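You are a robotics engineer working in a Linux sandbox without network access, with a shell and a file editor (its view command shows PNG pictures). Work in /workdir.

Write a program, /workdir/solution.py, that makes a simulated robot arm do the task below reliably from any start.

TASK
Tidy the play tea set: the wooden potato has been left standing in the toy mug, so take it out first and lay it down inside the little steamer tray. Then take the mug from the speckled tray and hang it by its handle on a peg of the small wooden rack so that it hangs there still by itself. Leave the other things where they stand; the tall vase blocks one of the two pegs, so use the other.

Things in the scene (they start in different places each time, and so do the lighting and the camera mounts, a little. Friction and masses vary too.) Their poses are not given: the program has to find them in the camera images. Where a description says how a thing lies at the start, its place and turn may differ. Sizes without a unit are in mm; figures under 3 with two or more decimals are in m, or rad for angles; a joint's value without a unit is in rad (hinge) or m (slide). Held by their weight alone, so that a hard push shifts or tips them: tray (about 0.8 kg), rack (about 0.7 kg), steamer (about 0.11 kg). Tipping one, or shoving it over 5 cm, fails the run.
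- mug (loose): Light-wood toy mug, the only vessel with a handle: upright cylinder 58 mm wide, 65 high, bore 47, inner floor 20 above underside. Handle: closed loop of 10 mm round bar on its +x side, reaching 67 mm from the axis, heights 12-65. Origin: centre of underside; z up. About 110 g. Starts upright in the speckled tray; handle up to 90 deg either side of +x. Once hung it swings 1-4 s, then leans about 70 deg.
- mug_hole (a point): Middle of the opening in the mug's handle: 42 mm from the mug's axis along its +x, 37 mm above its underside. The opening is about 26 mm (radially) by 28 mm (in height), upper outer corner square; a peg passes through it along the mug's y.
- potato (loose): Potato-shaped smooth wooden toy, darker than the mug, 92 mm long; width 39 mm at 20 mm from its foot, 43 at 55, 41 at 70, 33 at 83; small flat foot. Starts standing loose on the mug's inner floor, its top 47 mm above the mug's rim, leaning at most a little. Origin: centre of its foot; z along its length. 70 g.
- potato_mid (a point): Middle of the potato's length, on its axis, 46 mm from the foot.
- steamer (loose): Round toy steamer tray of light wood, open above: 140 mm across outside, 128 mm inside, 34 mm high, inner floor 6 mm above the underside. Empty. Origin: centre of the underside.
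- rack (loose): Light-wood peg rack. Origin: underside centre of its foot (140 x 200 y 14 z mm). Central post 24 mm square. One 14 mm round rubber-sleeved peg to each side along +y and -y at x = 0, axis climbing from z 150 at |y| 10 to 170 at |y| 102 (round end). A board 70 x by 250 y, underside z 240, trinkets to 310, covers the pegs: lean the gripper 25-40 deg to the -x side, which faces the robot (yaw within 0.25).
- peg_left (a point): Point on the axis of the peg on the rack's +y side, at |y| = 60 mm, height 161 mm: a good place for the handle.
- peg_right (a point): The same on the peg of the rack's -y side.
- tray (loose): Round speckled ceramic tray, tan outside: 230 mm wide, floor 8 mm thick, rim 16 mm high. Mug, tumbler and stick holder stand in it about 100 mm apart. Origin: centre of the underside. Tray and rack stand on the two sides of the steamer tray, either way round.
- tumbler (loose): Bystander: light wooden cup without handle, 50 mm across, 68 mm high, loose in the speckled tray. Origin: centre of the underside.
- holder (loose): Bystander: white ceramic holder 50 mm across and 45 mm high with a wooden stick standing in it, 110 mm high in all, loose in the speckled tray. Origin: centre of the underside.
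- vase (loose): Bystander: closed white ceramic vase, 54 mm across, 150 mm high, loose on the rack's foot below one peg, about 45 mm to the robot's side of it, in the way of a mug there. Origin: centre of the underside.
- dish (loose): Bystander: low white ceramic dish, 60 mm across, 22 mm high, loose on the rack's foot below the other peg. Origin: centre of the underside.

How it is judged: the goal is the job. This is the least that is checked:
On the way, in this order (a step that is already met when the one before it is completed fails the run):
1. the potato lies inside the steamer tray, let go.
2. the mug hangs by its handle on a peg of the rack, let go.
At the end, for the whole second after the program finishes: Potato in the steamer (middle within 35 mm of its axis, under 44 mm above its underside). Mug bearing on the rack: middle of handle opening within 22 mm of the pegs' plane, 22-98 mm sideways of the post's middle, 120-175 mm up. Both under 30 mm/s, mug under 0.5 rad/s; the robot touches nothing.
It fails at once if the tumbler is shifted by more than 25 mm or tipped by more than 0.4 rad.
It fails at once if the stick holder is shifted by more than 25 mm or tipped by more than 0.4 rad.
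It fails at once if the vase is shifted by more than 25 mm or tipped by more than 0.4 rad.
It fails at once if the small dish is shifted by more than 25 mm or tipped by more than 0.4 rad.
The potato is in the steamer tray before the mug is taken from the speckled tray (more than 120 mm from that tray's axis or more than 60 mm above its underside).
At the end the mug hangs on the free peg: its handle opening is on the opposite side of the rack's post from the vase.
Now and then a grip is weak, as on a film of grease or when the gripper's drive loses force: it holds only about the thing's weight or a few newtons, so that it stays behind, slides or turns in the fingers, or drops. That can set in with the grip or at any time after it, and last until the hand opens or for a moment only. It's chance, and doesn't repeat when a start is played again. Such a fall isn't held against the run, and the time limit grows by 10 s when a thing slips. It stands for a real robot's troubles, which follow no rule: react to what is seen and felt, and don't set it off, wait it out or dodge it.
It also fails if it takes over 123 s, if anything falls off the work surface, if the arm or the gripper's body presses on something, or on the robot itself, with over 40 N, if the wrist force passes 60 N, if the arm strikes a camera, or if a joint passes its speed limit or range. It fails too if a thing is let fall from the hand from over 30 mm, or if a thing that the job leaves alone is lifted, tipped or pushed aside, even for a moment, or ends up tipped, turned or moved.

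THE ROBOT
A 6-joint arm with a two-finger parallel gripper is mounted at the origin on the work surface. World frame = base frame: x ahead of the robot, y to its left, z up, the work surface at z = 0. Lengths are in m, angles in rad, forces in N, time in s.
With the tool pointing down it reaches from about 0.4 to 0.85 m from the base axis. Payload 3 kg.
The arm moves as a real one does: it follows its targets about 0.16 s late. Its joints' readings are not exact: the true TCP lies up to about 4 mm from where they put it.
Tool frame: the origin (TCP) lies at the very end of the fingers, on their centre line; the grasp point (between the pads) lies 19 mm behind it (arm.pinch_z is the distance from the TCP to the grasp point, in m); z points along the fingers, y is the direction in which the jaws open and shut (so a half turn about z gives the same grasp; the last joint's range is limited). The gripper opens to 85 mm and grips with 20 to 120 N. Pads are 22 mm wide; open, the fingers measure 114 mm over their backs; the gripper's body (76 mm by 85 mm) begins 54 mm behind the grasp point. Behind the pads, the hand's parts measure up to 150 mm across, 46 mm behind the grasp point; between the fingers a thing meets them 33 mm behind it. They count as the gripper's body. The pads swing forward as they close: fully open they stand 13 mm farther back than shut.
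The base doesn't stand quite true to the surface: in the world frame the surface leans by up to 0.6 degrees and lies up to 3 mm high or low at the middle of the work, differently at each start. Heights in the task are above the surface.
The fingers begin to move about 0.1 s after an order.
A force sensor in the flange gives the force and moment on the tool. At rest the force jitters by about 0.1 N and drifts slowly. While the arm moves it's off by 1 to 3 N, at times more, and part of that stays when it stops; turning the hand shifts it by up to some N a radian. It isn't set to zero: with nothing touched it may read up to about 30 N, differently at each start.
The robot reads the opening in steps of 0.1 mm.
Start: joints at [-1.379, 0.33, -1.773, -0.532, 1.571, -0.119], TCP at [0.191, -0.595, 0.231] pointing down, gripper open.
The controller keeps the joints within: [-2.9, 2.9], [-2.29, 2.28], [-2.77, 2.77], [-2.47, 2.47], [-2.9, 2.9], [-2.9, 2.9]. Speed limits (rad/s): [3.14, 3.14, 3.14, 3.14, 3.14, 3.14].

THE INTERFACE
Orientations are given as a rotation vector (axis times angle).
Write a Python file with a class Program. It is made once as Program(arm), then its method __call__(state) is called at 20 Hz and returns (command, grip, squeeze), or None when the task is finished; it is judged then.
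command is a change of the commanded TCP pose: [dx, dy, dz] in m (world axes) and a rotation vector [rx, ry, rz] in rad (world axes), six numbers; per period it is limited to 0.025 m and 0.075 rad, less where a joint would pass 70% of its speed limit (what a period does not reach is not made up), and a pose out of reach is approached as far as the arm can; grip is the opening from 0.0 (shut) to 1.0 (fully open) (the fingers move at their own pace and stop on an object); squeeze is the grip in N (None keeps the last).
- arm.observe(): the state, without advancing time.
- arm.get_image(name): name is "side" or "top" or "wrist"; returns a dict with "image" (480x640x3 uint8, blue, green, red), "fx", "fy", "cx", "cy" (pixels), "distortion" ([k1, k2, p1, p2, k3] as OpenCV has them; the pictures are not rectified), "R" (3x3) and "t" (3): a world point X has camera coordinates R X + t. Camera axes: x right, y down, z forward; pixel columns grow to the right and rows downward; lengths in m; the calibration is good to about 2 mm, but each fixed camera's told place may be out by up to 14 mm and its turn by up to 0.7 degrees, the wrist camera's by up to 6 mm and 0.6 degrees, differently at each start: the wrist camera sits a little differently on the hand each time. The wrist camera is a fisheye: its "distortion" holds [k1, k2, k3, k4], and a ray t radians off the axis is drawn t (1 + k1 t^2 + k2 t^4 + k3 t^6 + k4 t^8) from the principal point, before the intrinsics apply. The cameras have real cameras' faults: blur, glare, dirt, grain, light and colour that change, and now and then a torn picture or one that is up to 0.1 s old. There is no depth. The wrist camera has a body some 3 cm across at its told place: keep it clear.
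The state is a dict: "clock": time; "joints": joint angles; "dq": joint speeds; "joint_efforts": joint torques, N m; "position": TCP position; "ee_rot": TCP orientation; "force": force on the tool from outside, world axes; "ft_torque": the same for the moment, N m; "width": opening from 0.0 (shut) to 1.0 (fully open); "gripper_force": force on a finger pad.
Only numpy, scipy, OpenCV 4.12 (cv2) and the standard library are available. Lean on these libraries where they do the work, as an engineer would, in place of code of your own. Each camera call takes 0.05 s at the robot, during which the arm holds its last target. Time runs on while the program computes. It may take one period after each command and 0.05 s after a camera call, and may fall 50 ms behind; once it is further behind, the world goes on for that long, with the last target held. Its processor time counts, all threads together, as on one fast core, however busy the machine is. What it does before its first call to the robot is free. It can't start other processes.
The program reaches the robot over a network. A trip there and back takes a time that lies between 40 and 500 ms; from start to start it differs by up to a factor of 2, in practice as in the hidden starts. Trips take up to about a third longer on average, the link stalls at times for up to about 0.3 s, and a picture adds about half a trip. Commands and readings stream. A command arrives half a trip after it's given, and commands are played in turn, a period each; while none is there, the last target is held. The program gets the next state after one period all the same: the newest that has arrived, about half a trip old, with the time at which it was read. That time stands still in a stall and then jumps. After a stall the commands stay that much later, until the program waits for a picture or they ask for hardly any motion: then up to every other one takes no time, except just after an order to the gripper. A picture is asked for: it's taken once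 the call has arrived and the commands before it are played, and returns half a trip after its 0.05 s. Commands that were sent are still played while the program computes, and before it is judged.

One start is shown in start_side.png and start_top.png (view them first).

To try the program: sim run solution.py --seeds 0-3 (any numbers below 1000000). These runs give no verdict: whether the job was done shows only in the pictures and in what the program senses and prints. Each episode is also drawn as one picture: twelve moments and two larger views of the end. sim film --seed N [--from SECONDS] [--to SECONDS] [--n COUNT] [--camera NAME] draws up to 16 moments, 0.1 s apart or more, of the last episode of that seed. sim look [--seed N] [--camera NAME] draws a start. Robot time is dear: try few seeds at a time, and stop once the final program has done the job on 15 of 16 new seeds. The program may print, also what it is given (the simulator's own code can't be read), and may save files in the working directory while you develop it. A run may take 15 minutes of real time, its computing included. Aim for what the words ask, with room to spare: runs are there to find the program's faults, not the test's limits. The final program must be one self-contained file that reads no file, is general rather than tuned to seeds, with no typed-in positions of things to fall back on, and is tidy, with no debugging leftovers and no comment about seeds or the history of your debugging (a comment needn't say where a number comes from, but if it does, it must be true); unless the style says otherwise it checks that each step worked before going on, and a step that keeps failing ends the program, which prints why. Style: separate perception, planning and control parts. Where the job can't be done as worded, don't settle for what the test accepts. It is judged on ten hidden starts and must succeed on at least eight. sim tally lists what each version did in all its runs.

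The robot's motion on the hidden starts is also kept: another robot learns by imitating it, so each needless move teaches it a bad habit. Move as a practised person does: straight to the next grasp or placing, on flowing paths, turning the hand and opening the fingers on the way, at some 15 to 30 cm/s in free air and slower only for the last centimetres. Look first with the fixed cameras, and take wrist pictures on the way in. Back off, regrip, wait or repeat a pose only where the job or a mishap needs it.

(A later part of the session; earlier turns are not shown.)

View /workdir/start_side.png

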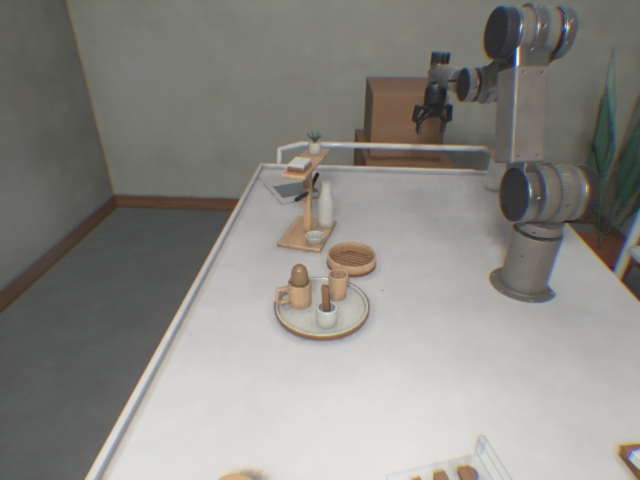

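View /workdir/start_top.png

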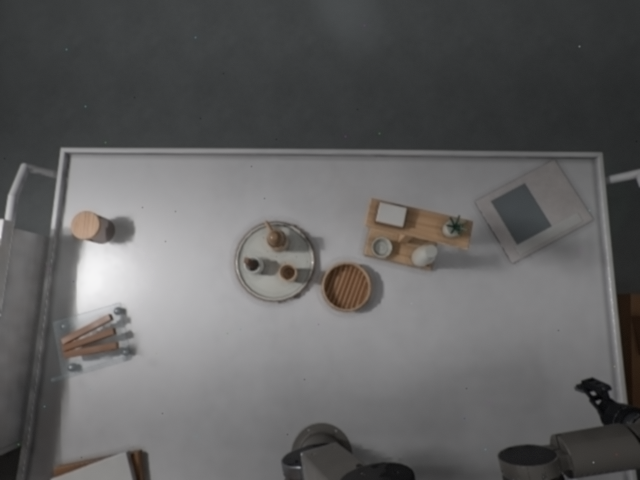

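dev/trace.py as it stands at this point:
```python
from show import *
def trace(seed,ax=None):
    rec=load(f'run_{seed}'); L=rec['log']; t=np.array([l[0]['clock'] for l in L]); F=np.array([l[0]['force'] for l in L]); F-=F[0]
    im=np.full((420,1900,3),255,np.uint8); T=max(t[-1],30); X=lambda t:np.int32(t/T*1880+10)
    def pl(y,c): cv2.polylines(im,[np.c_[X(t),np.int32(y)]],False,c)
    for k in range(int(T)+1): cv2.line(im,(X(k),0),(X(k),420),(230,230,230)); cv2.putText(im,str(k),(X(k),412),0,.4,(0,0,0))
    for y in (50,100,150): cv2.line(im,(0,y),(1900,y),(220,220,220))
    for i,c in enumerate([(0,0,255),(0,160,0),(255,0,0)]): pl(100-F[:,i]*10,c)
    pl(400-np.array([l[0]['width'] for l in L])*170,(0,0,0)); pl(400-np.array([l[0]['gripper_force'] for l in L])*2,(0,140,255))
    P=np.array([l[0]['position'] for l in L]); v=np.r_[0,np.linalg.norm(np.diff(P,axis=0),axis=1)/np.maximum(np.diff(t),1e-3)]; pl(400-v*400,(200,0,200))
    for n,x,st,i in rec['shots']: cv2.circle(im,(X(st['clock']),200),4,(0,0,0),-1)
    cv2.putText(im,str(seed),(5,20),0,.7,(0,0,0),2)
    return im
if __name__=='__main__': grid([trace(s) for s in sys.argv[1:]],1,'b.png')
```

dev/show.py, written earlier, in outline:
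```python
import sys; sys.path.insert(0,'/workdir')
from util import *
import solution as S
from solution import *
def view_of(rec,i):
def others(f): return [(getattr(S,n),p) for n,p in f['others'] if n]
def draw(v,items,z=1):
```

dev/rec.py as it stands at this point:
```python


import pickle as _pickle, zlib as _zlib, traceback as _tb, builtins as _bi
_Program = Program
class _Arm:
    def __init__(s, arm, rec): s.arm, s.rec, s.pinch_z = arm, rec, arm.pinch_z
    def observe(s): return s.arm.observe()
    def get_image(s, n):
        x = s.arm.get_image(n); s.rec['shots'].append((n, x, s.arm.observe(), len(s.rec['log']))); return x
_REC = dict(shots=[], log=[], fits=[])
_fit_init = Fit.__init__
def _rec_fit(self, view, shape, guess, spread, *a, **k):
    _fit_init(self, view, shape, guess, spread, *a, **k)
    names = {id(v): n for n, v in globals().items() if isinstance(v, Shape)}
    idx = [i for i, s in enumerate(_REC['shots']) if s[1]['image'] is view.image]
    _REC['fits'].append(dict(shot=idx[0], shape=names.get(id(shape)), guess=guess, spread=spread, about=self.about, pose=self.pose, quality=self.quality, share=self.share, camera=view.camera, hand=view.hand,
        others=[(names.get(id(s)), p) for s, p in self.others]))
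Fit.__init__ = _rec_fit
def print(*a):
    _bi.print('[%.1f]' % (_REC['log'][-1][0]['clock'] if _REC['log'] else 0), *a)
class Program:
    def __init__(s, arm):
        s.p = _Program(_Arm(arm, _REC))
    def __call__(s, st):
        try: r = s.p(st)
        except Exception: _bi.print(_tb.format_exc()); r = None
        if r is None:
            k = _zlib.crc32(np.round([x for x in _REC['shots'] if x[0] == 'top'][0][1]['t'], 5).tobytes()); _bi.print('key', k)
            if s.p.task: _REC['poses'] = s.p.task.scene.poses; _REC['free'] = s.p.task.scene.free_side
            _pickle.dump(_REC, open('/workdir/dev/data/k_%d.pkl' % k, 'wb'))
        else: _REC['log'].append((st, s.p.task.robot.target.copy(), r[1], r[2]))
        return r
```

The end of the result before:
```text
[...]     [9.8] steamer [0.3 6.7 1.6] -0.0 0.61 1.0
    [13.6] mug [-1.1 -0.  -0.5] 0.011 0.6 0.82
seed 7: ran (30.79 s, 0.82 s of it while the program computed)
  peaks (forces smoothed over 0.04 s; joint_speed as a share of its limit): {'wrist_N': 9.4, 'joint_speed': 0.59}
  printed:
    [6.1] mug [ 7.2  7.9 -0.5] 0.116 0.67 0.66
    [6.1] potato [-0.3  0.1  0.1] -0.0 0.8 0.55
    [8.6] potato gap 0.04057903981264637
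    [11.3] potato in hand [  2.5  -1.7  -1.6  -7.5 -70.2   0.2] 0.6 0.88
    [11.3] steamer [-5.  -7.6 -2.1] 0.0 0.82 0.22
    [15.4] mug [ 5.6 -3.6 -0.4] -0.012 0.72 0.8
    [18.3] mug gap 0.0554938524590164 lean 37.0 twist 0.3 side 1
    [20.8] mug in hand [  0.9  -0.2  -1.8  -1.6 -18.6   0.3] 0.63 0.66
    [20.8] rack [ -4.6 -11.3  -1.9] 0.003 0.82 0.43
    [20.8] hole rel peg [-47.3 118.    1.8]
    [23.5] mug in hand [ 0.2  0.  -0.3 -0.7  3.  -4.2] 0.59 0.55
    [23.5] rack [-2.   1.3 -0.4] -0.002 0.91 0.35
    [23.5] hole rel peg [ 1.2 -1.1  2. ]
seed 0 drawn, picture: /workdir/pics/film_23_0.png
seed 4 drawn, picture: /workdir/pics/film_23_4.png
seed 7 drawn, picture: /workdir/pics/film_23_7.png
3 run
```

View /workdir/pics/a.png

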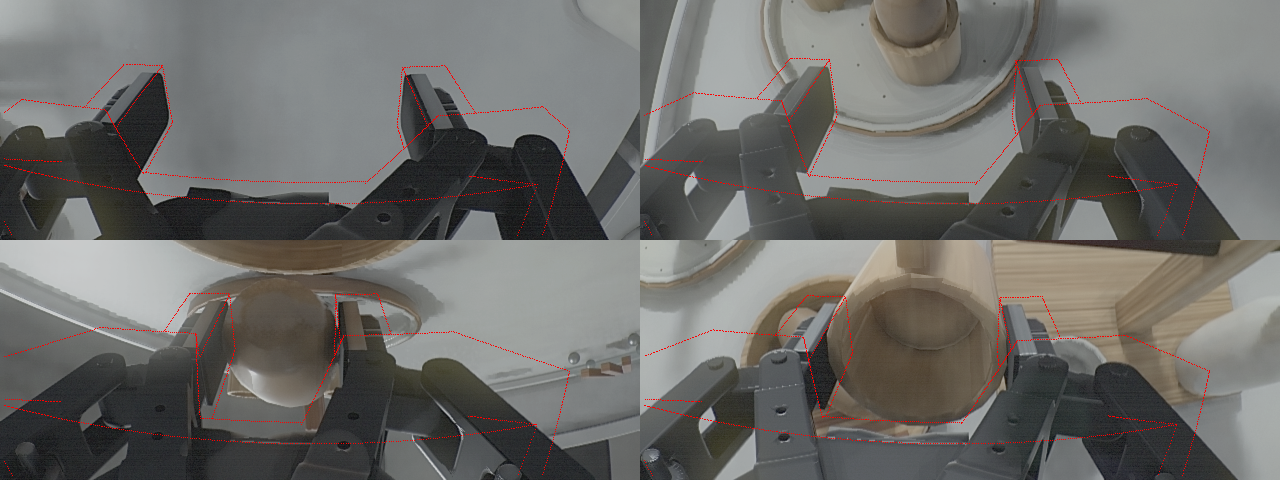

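```bash
cd /workdir/dev; python3 trace.py 0 4 7; python3 -c "
from show import *
T=sheet(0,[3,4,5,7],out=None)+sheet(4,[3,4,5,6],out=None)+sheet(7,[3,4,5,7],out=None) if __import__('os').path.exists('data/run_4.pkl') else []
grid(T,4,'a.png')" ; ls data | grep -v start
```

View /workdir/pics/film_23_4.png

```text
mot1.pkl
run_0.pkl
run_1.pkl
run_7.pkl
Traceback (most recent call last):
  File "/workdir/dev/trace.py", line 14, in <module>
    if __name__=='__main__': grid([trace(s) for s in sys.argv[1:]],1,'b.png')
                                   ~~~~~^^^
  File "/workdir/dev/trace.py", line 3, in trace
    rec=load(f'run_{seed}'); L=rec['log']; t=np.array([l[0]['clock'] for l in L]); F=np.array([l[0]['force'] for l in L]); F-=F[0]
  File "/workdir/dev/util.py", line 2, in load
    def load(n): return pickle.load(open(f'/workdir/dev/data/{n}.pkl','rb'))
                                    ~~~~^^^^^^^^^^^^^^^^^^^^^^^^^^^^^^^^^^^
FileNotFoundError: [Errno 2] No such file or directory: '/workdir/dev/data/run_4.pkl'
Traceback (most recent call last):
  File "<string>", line 4, in <module>
    grid(T,4,'a.png')
    ~~~~^^^^^^^^^^^^^
  File "/workdir/dev/util.py", line 6, in grid
    cv2.imwrite('/workdir/pics/'+path,np.vstack([np.hstack(T[i:i+n]) for i in range(0,len(T),n)]))
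                                      ~~~~~~~~~^^^^^^^^^^^^^^^^^^^^^^^^^^^^^^^^^^^^^^^^^^^^^^^^^^
ValueError: need at least one array to concatenate
```

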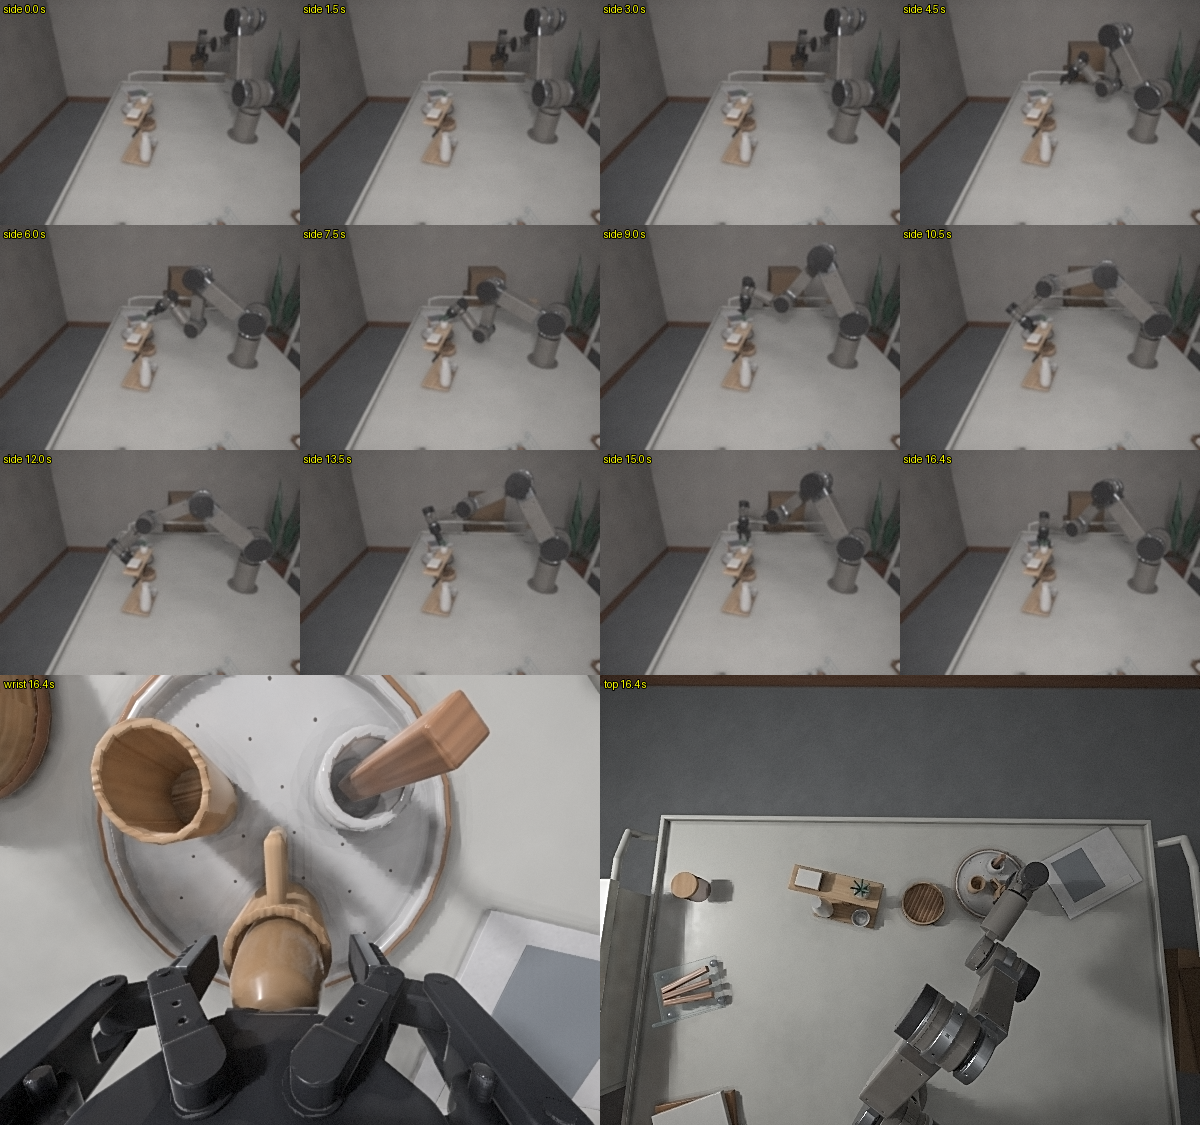

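```bash
cd /workdir/dev; python3 - <<'E'
s=open('rec.py').read()
s=s.replace("_REC = dict(shots=[], log=[], fits=[])","""class _List(list):
    file = None
    def __init__(s, name): s.name = name
    def append(s, x):
        list.append(s, x)
        if _List.file is None:
            k = _zlib.crc32(np.round(x[1]['t'], 5).tobytes()); _bi.print('key', k); _List.file = open('/workdir/dev/data/k_%d.pkl' % k, 'wb')
        _pickle.dump((s.name, x), _List.file); _List.file.flush()
_REC = {n: _List(n) for n in ('shots', 'log', 'fits')}""")
a=s.index("        if r is None:"); b=s.index("_REC['log'].append((st")
s=s[:a]+"        if r is not None: "+s[b:]
open('rec.py','w').write(s)
s=open('util.py').read()
s=s.replace("def load(n): return pickle.load(open(f'/workdir/dev/data/{n}.pkl','rb'))","""def load(n):
    f=open(f'/workdir/dev/data/{n}.pkl','rb'); x=pickle.load(f)
    if not (isinstance(x,tuple) and isinstance(x[0],str)): return x
    rec=dict(shots=[],log=[],fits=[])
    while True:
        rec[x[0]].append(x[1])
        try: x=pickle.load(f)
        except Exception: return rec""")
open('util.py','w').write(s)
E
python3 trace.py 0 7; python3 -c "
from show import *
T=sheet(0,[3,4,5,7],out=None,z=1.3)+sheet(7,[3,4,5,7],out=None,z=1.3)
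grid(T,2,'a.png')"
```

View /workdir/pics/a.png

View /workdir/pics/b.png

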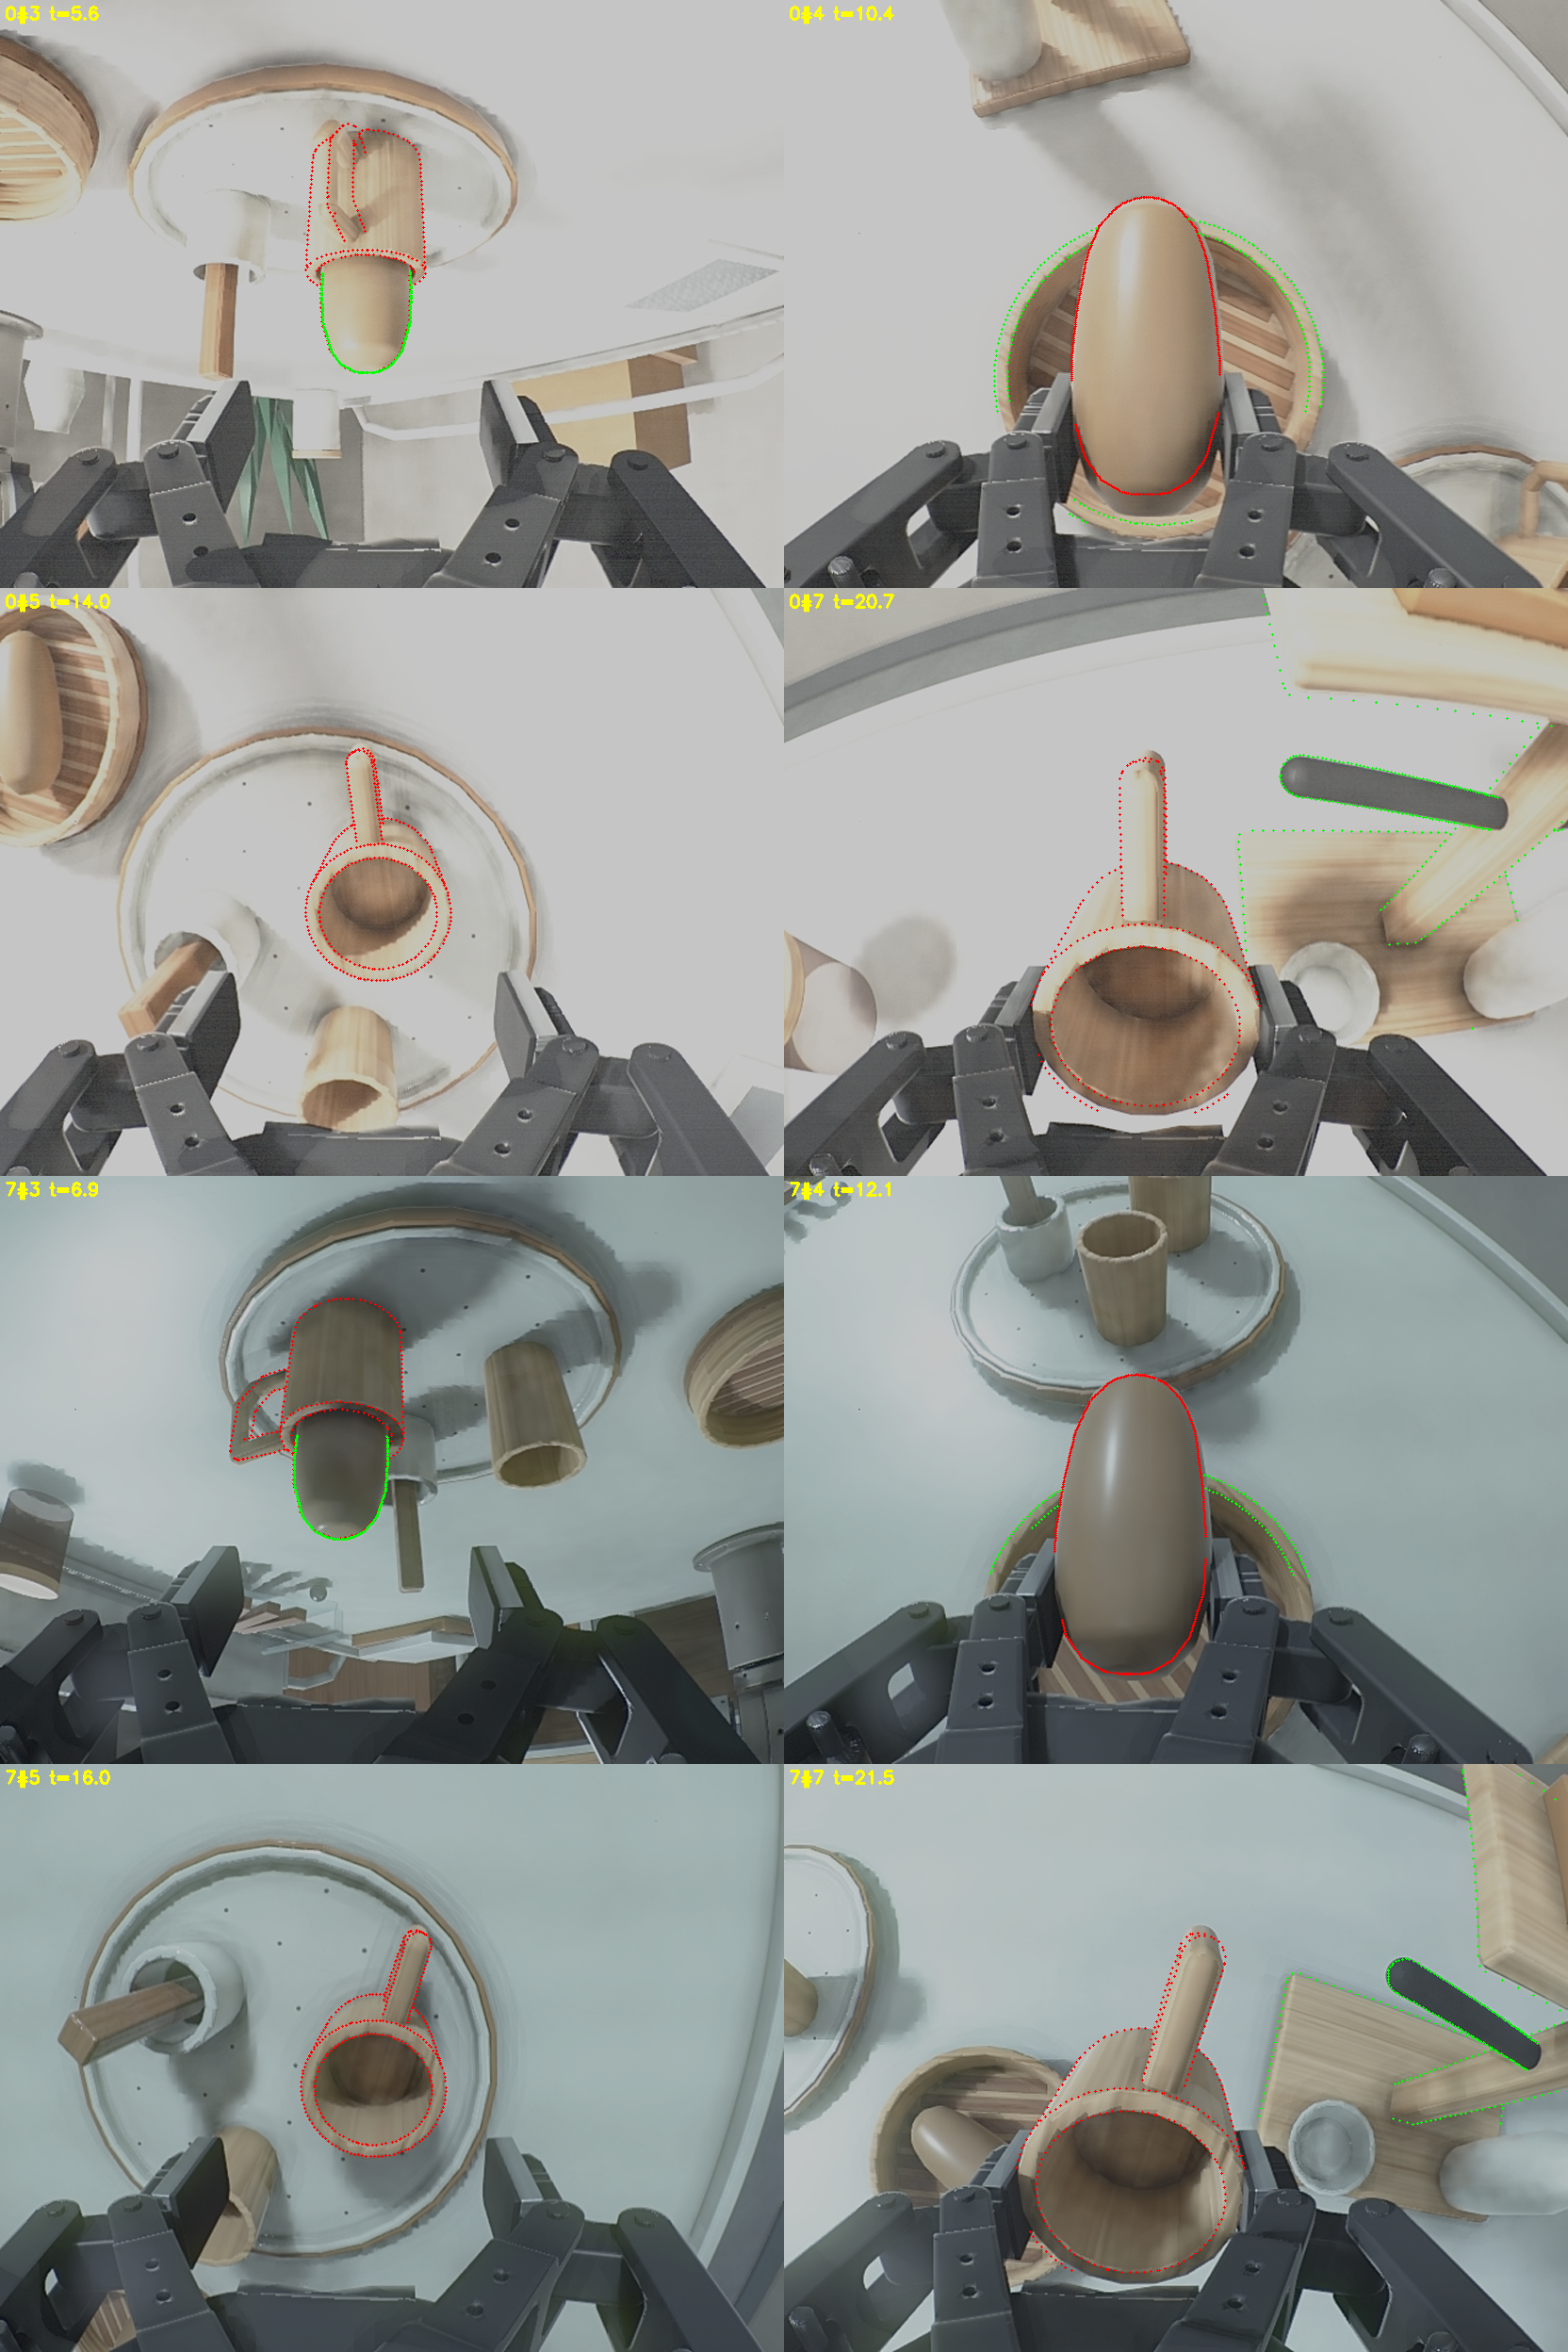

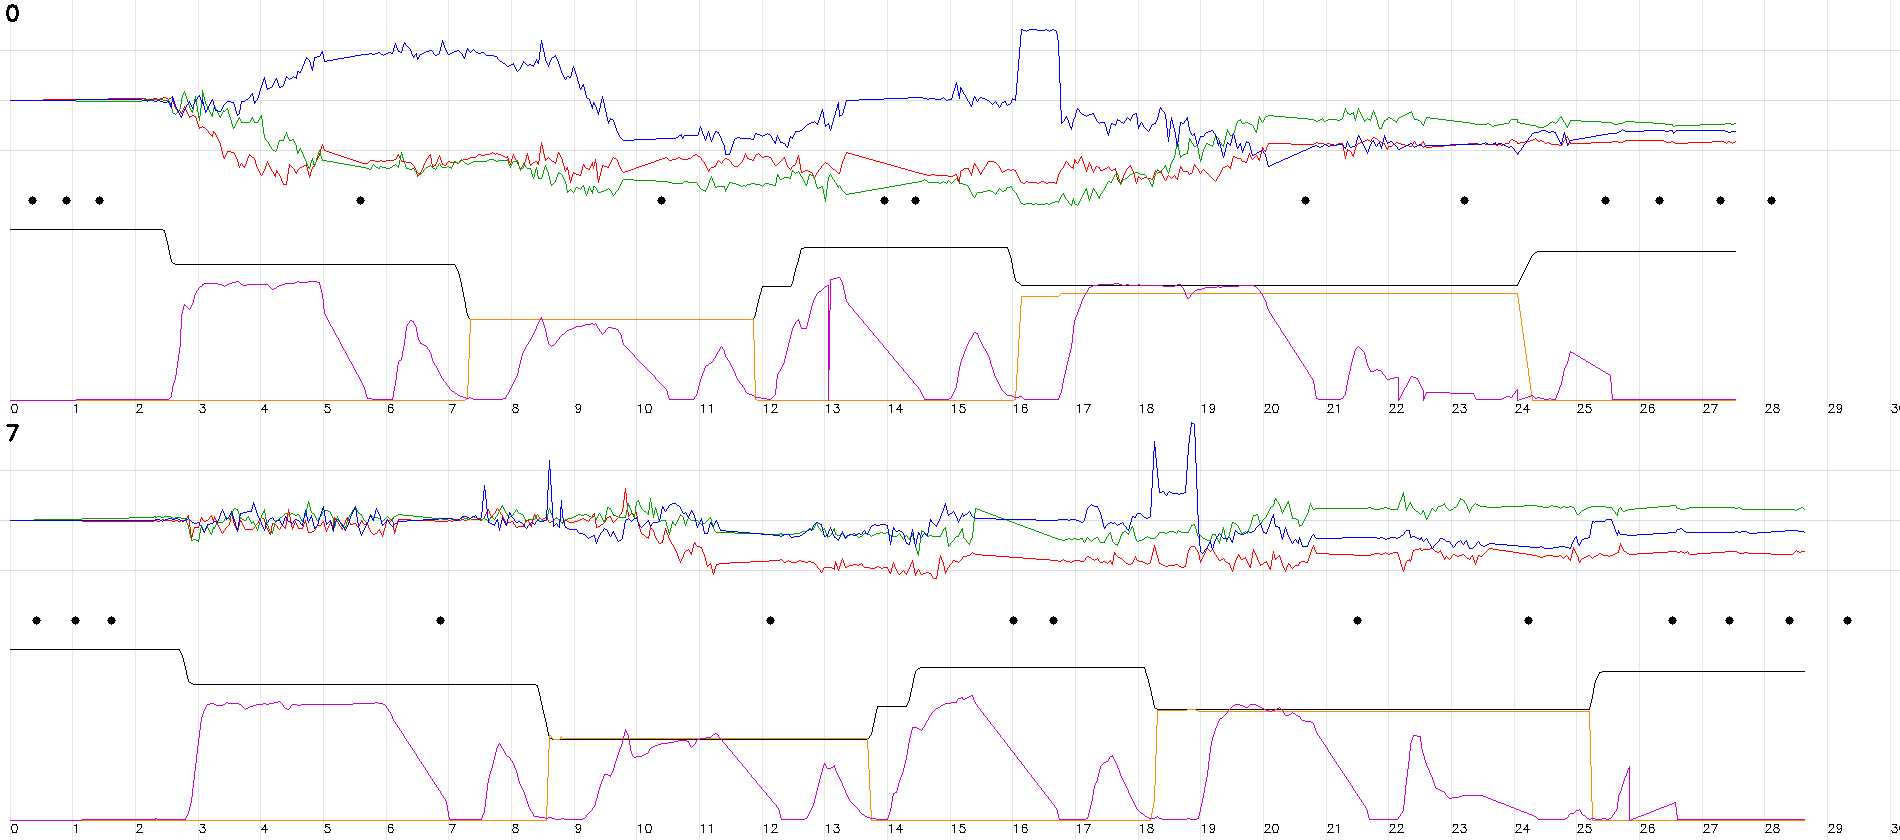

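```bash
cd /workdir/dev; cat > t_nov.py <<'E'
from show import *
def novelty(top,before):
    blur=lambda a,s: cv2.GaussianBlur(a,(0,0),s)
    a,b=(v.light/blur(v.light,2.5)-1 for v in (top,before))
    change=blur((a-b)**2,2)/(blur(a*a+b*b,2)+0.012**2)
    return np.clip(top.wood/0.2,0,1)*np.maximum(1-np.clip(blur(before.wood,1.5)/0.1,0,1),np.clip(change,0,1))
T=[]
for s in sys.argv[1:]:
    rec=load(f'run_{s}'); tops=[View(x[1]) for x in rec['shots'] if x[0]=='top']
    n=novelty(tops[1],tops[0]); plan=Plan(tops[1]); lv=plan.level(n,0.03)
    def at(yaw):
        x,y=plan.window(0.07,yaw); r=np.hypot(x/.046,y/.021)
        return plan.best(plan.contrast(lv,r<1,np.hypot(x/.062,y/.04).clip(0,2)*(r>1.25)*(np.hypot(x/.062,y/.04)<1)>0),yaw=yaw)
    q,p=best_of(map(at,np.arange(12)*np.pi/12)); st=[f for f in rec['fits'] if f['shape']=='STEAMER'][0]['pose']
    print(s,q,(p-st)[:2,3]*1e3,np.degrees(heading(p)))
    c=np.int32(tops[0].project(st[:3,3])); sl=np.s_[c[1]-60:c[1]+50,c[0]-120:c[0]+120]
    T.append(cv2.resize(np.hstack([tops[1].image[sl],cv2.cvtColor(np.uint8(n[sl]*255),cv2.COLOR_GRAY2BGR)]),None,fx=3,fy=3,interpolation=cv2.INTER_CUBIC))
grid(T,1,'a.png')
E
python3 t_nov.py 0 1 7
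```

View /workdir/pics/a.png

```text
0 0.38826144 [21.57 23.98] 119.99999999999999
1 0.5034429 [ 3.52 22.1 ] 0.0
7 0.51038283 [ 5.74 -2.41] 75.0
```

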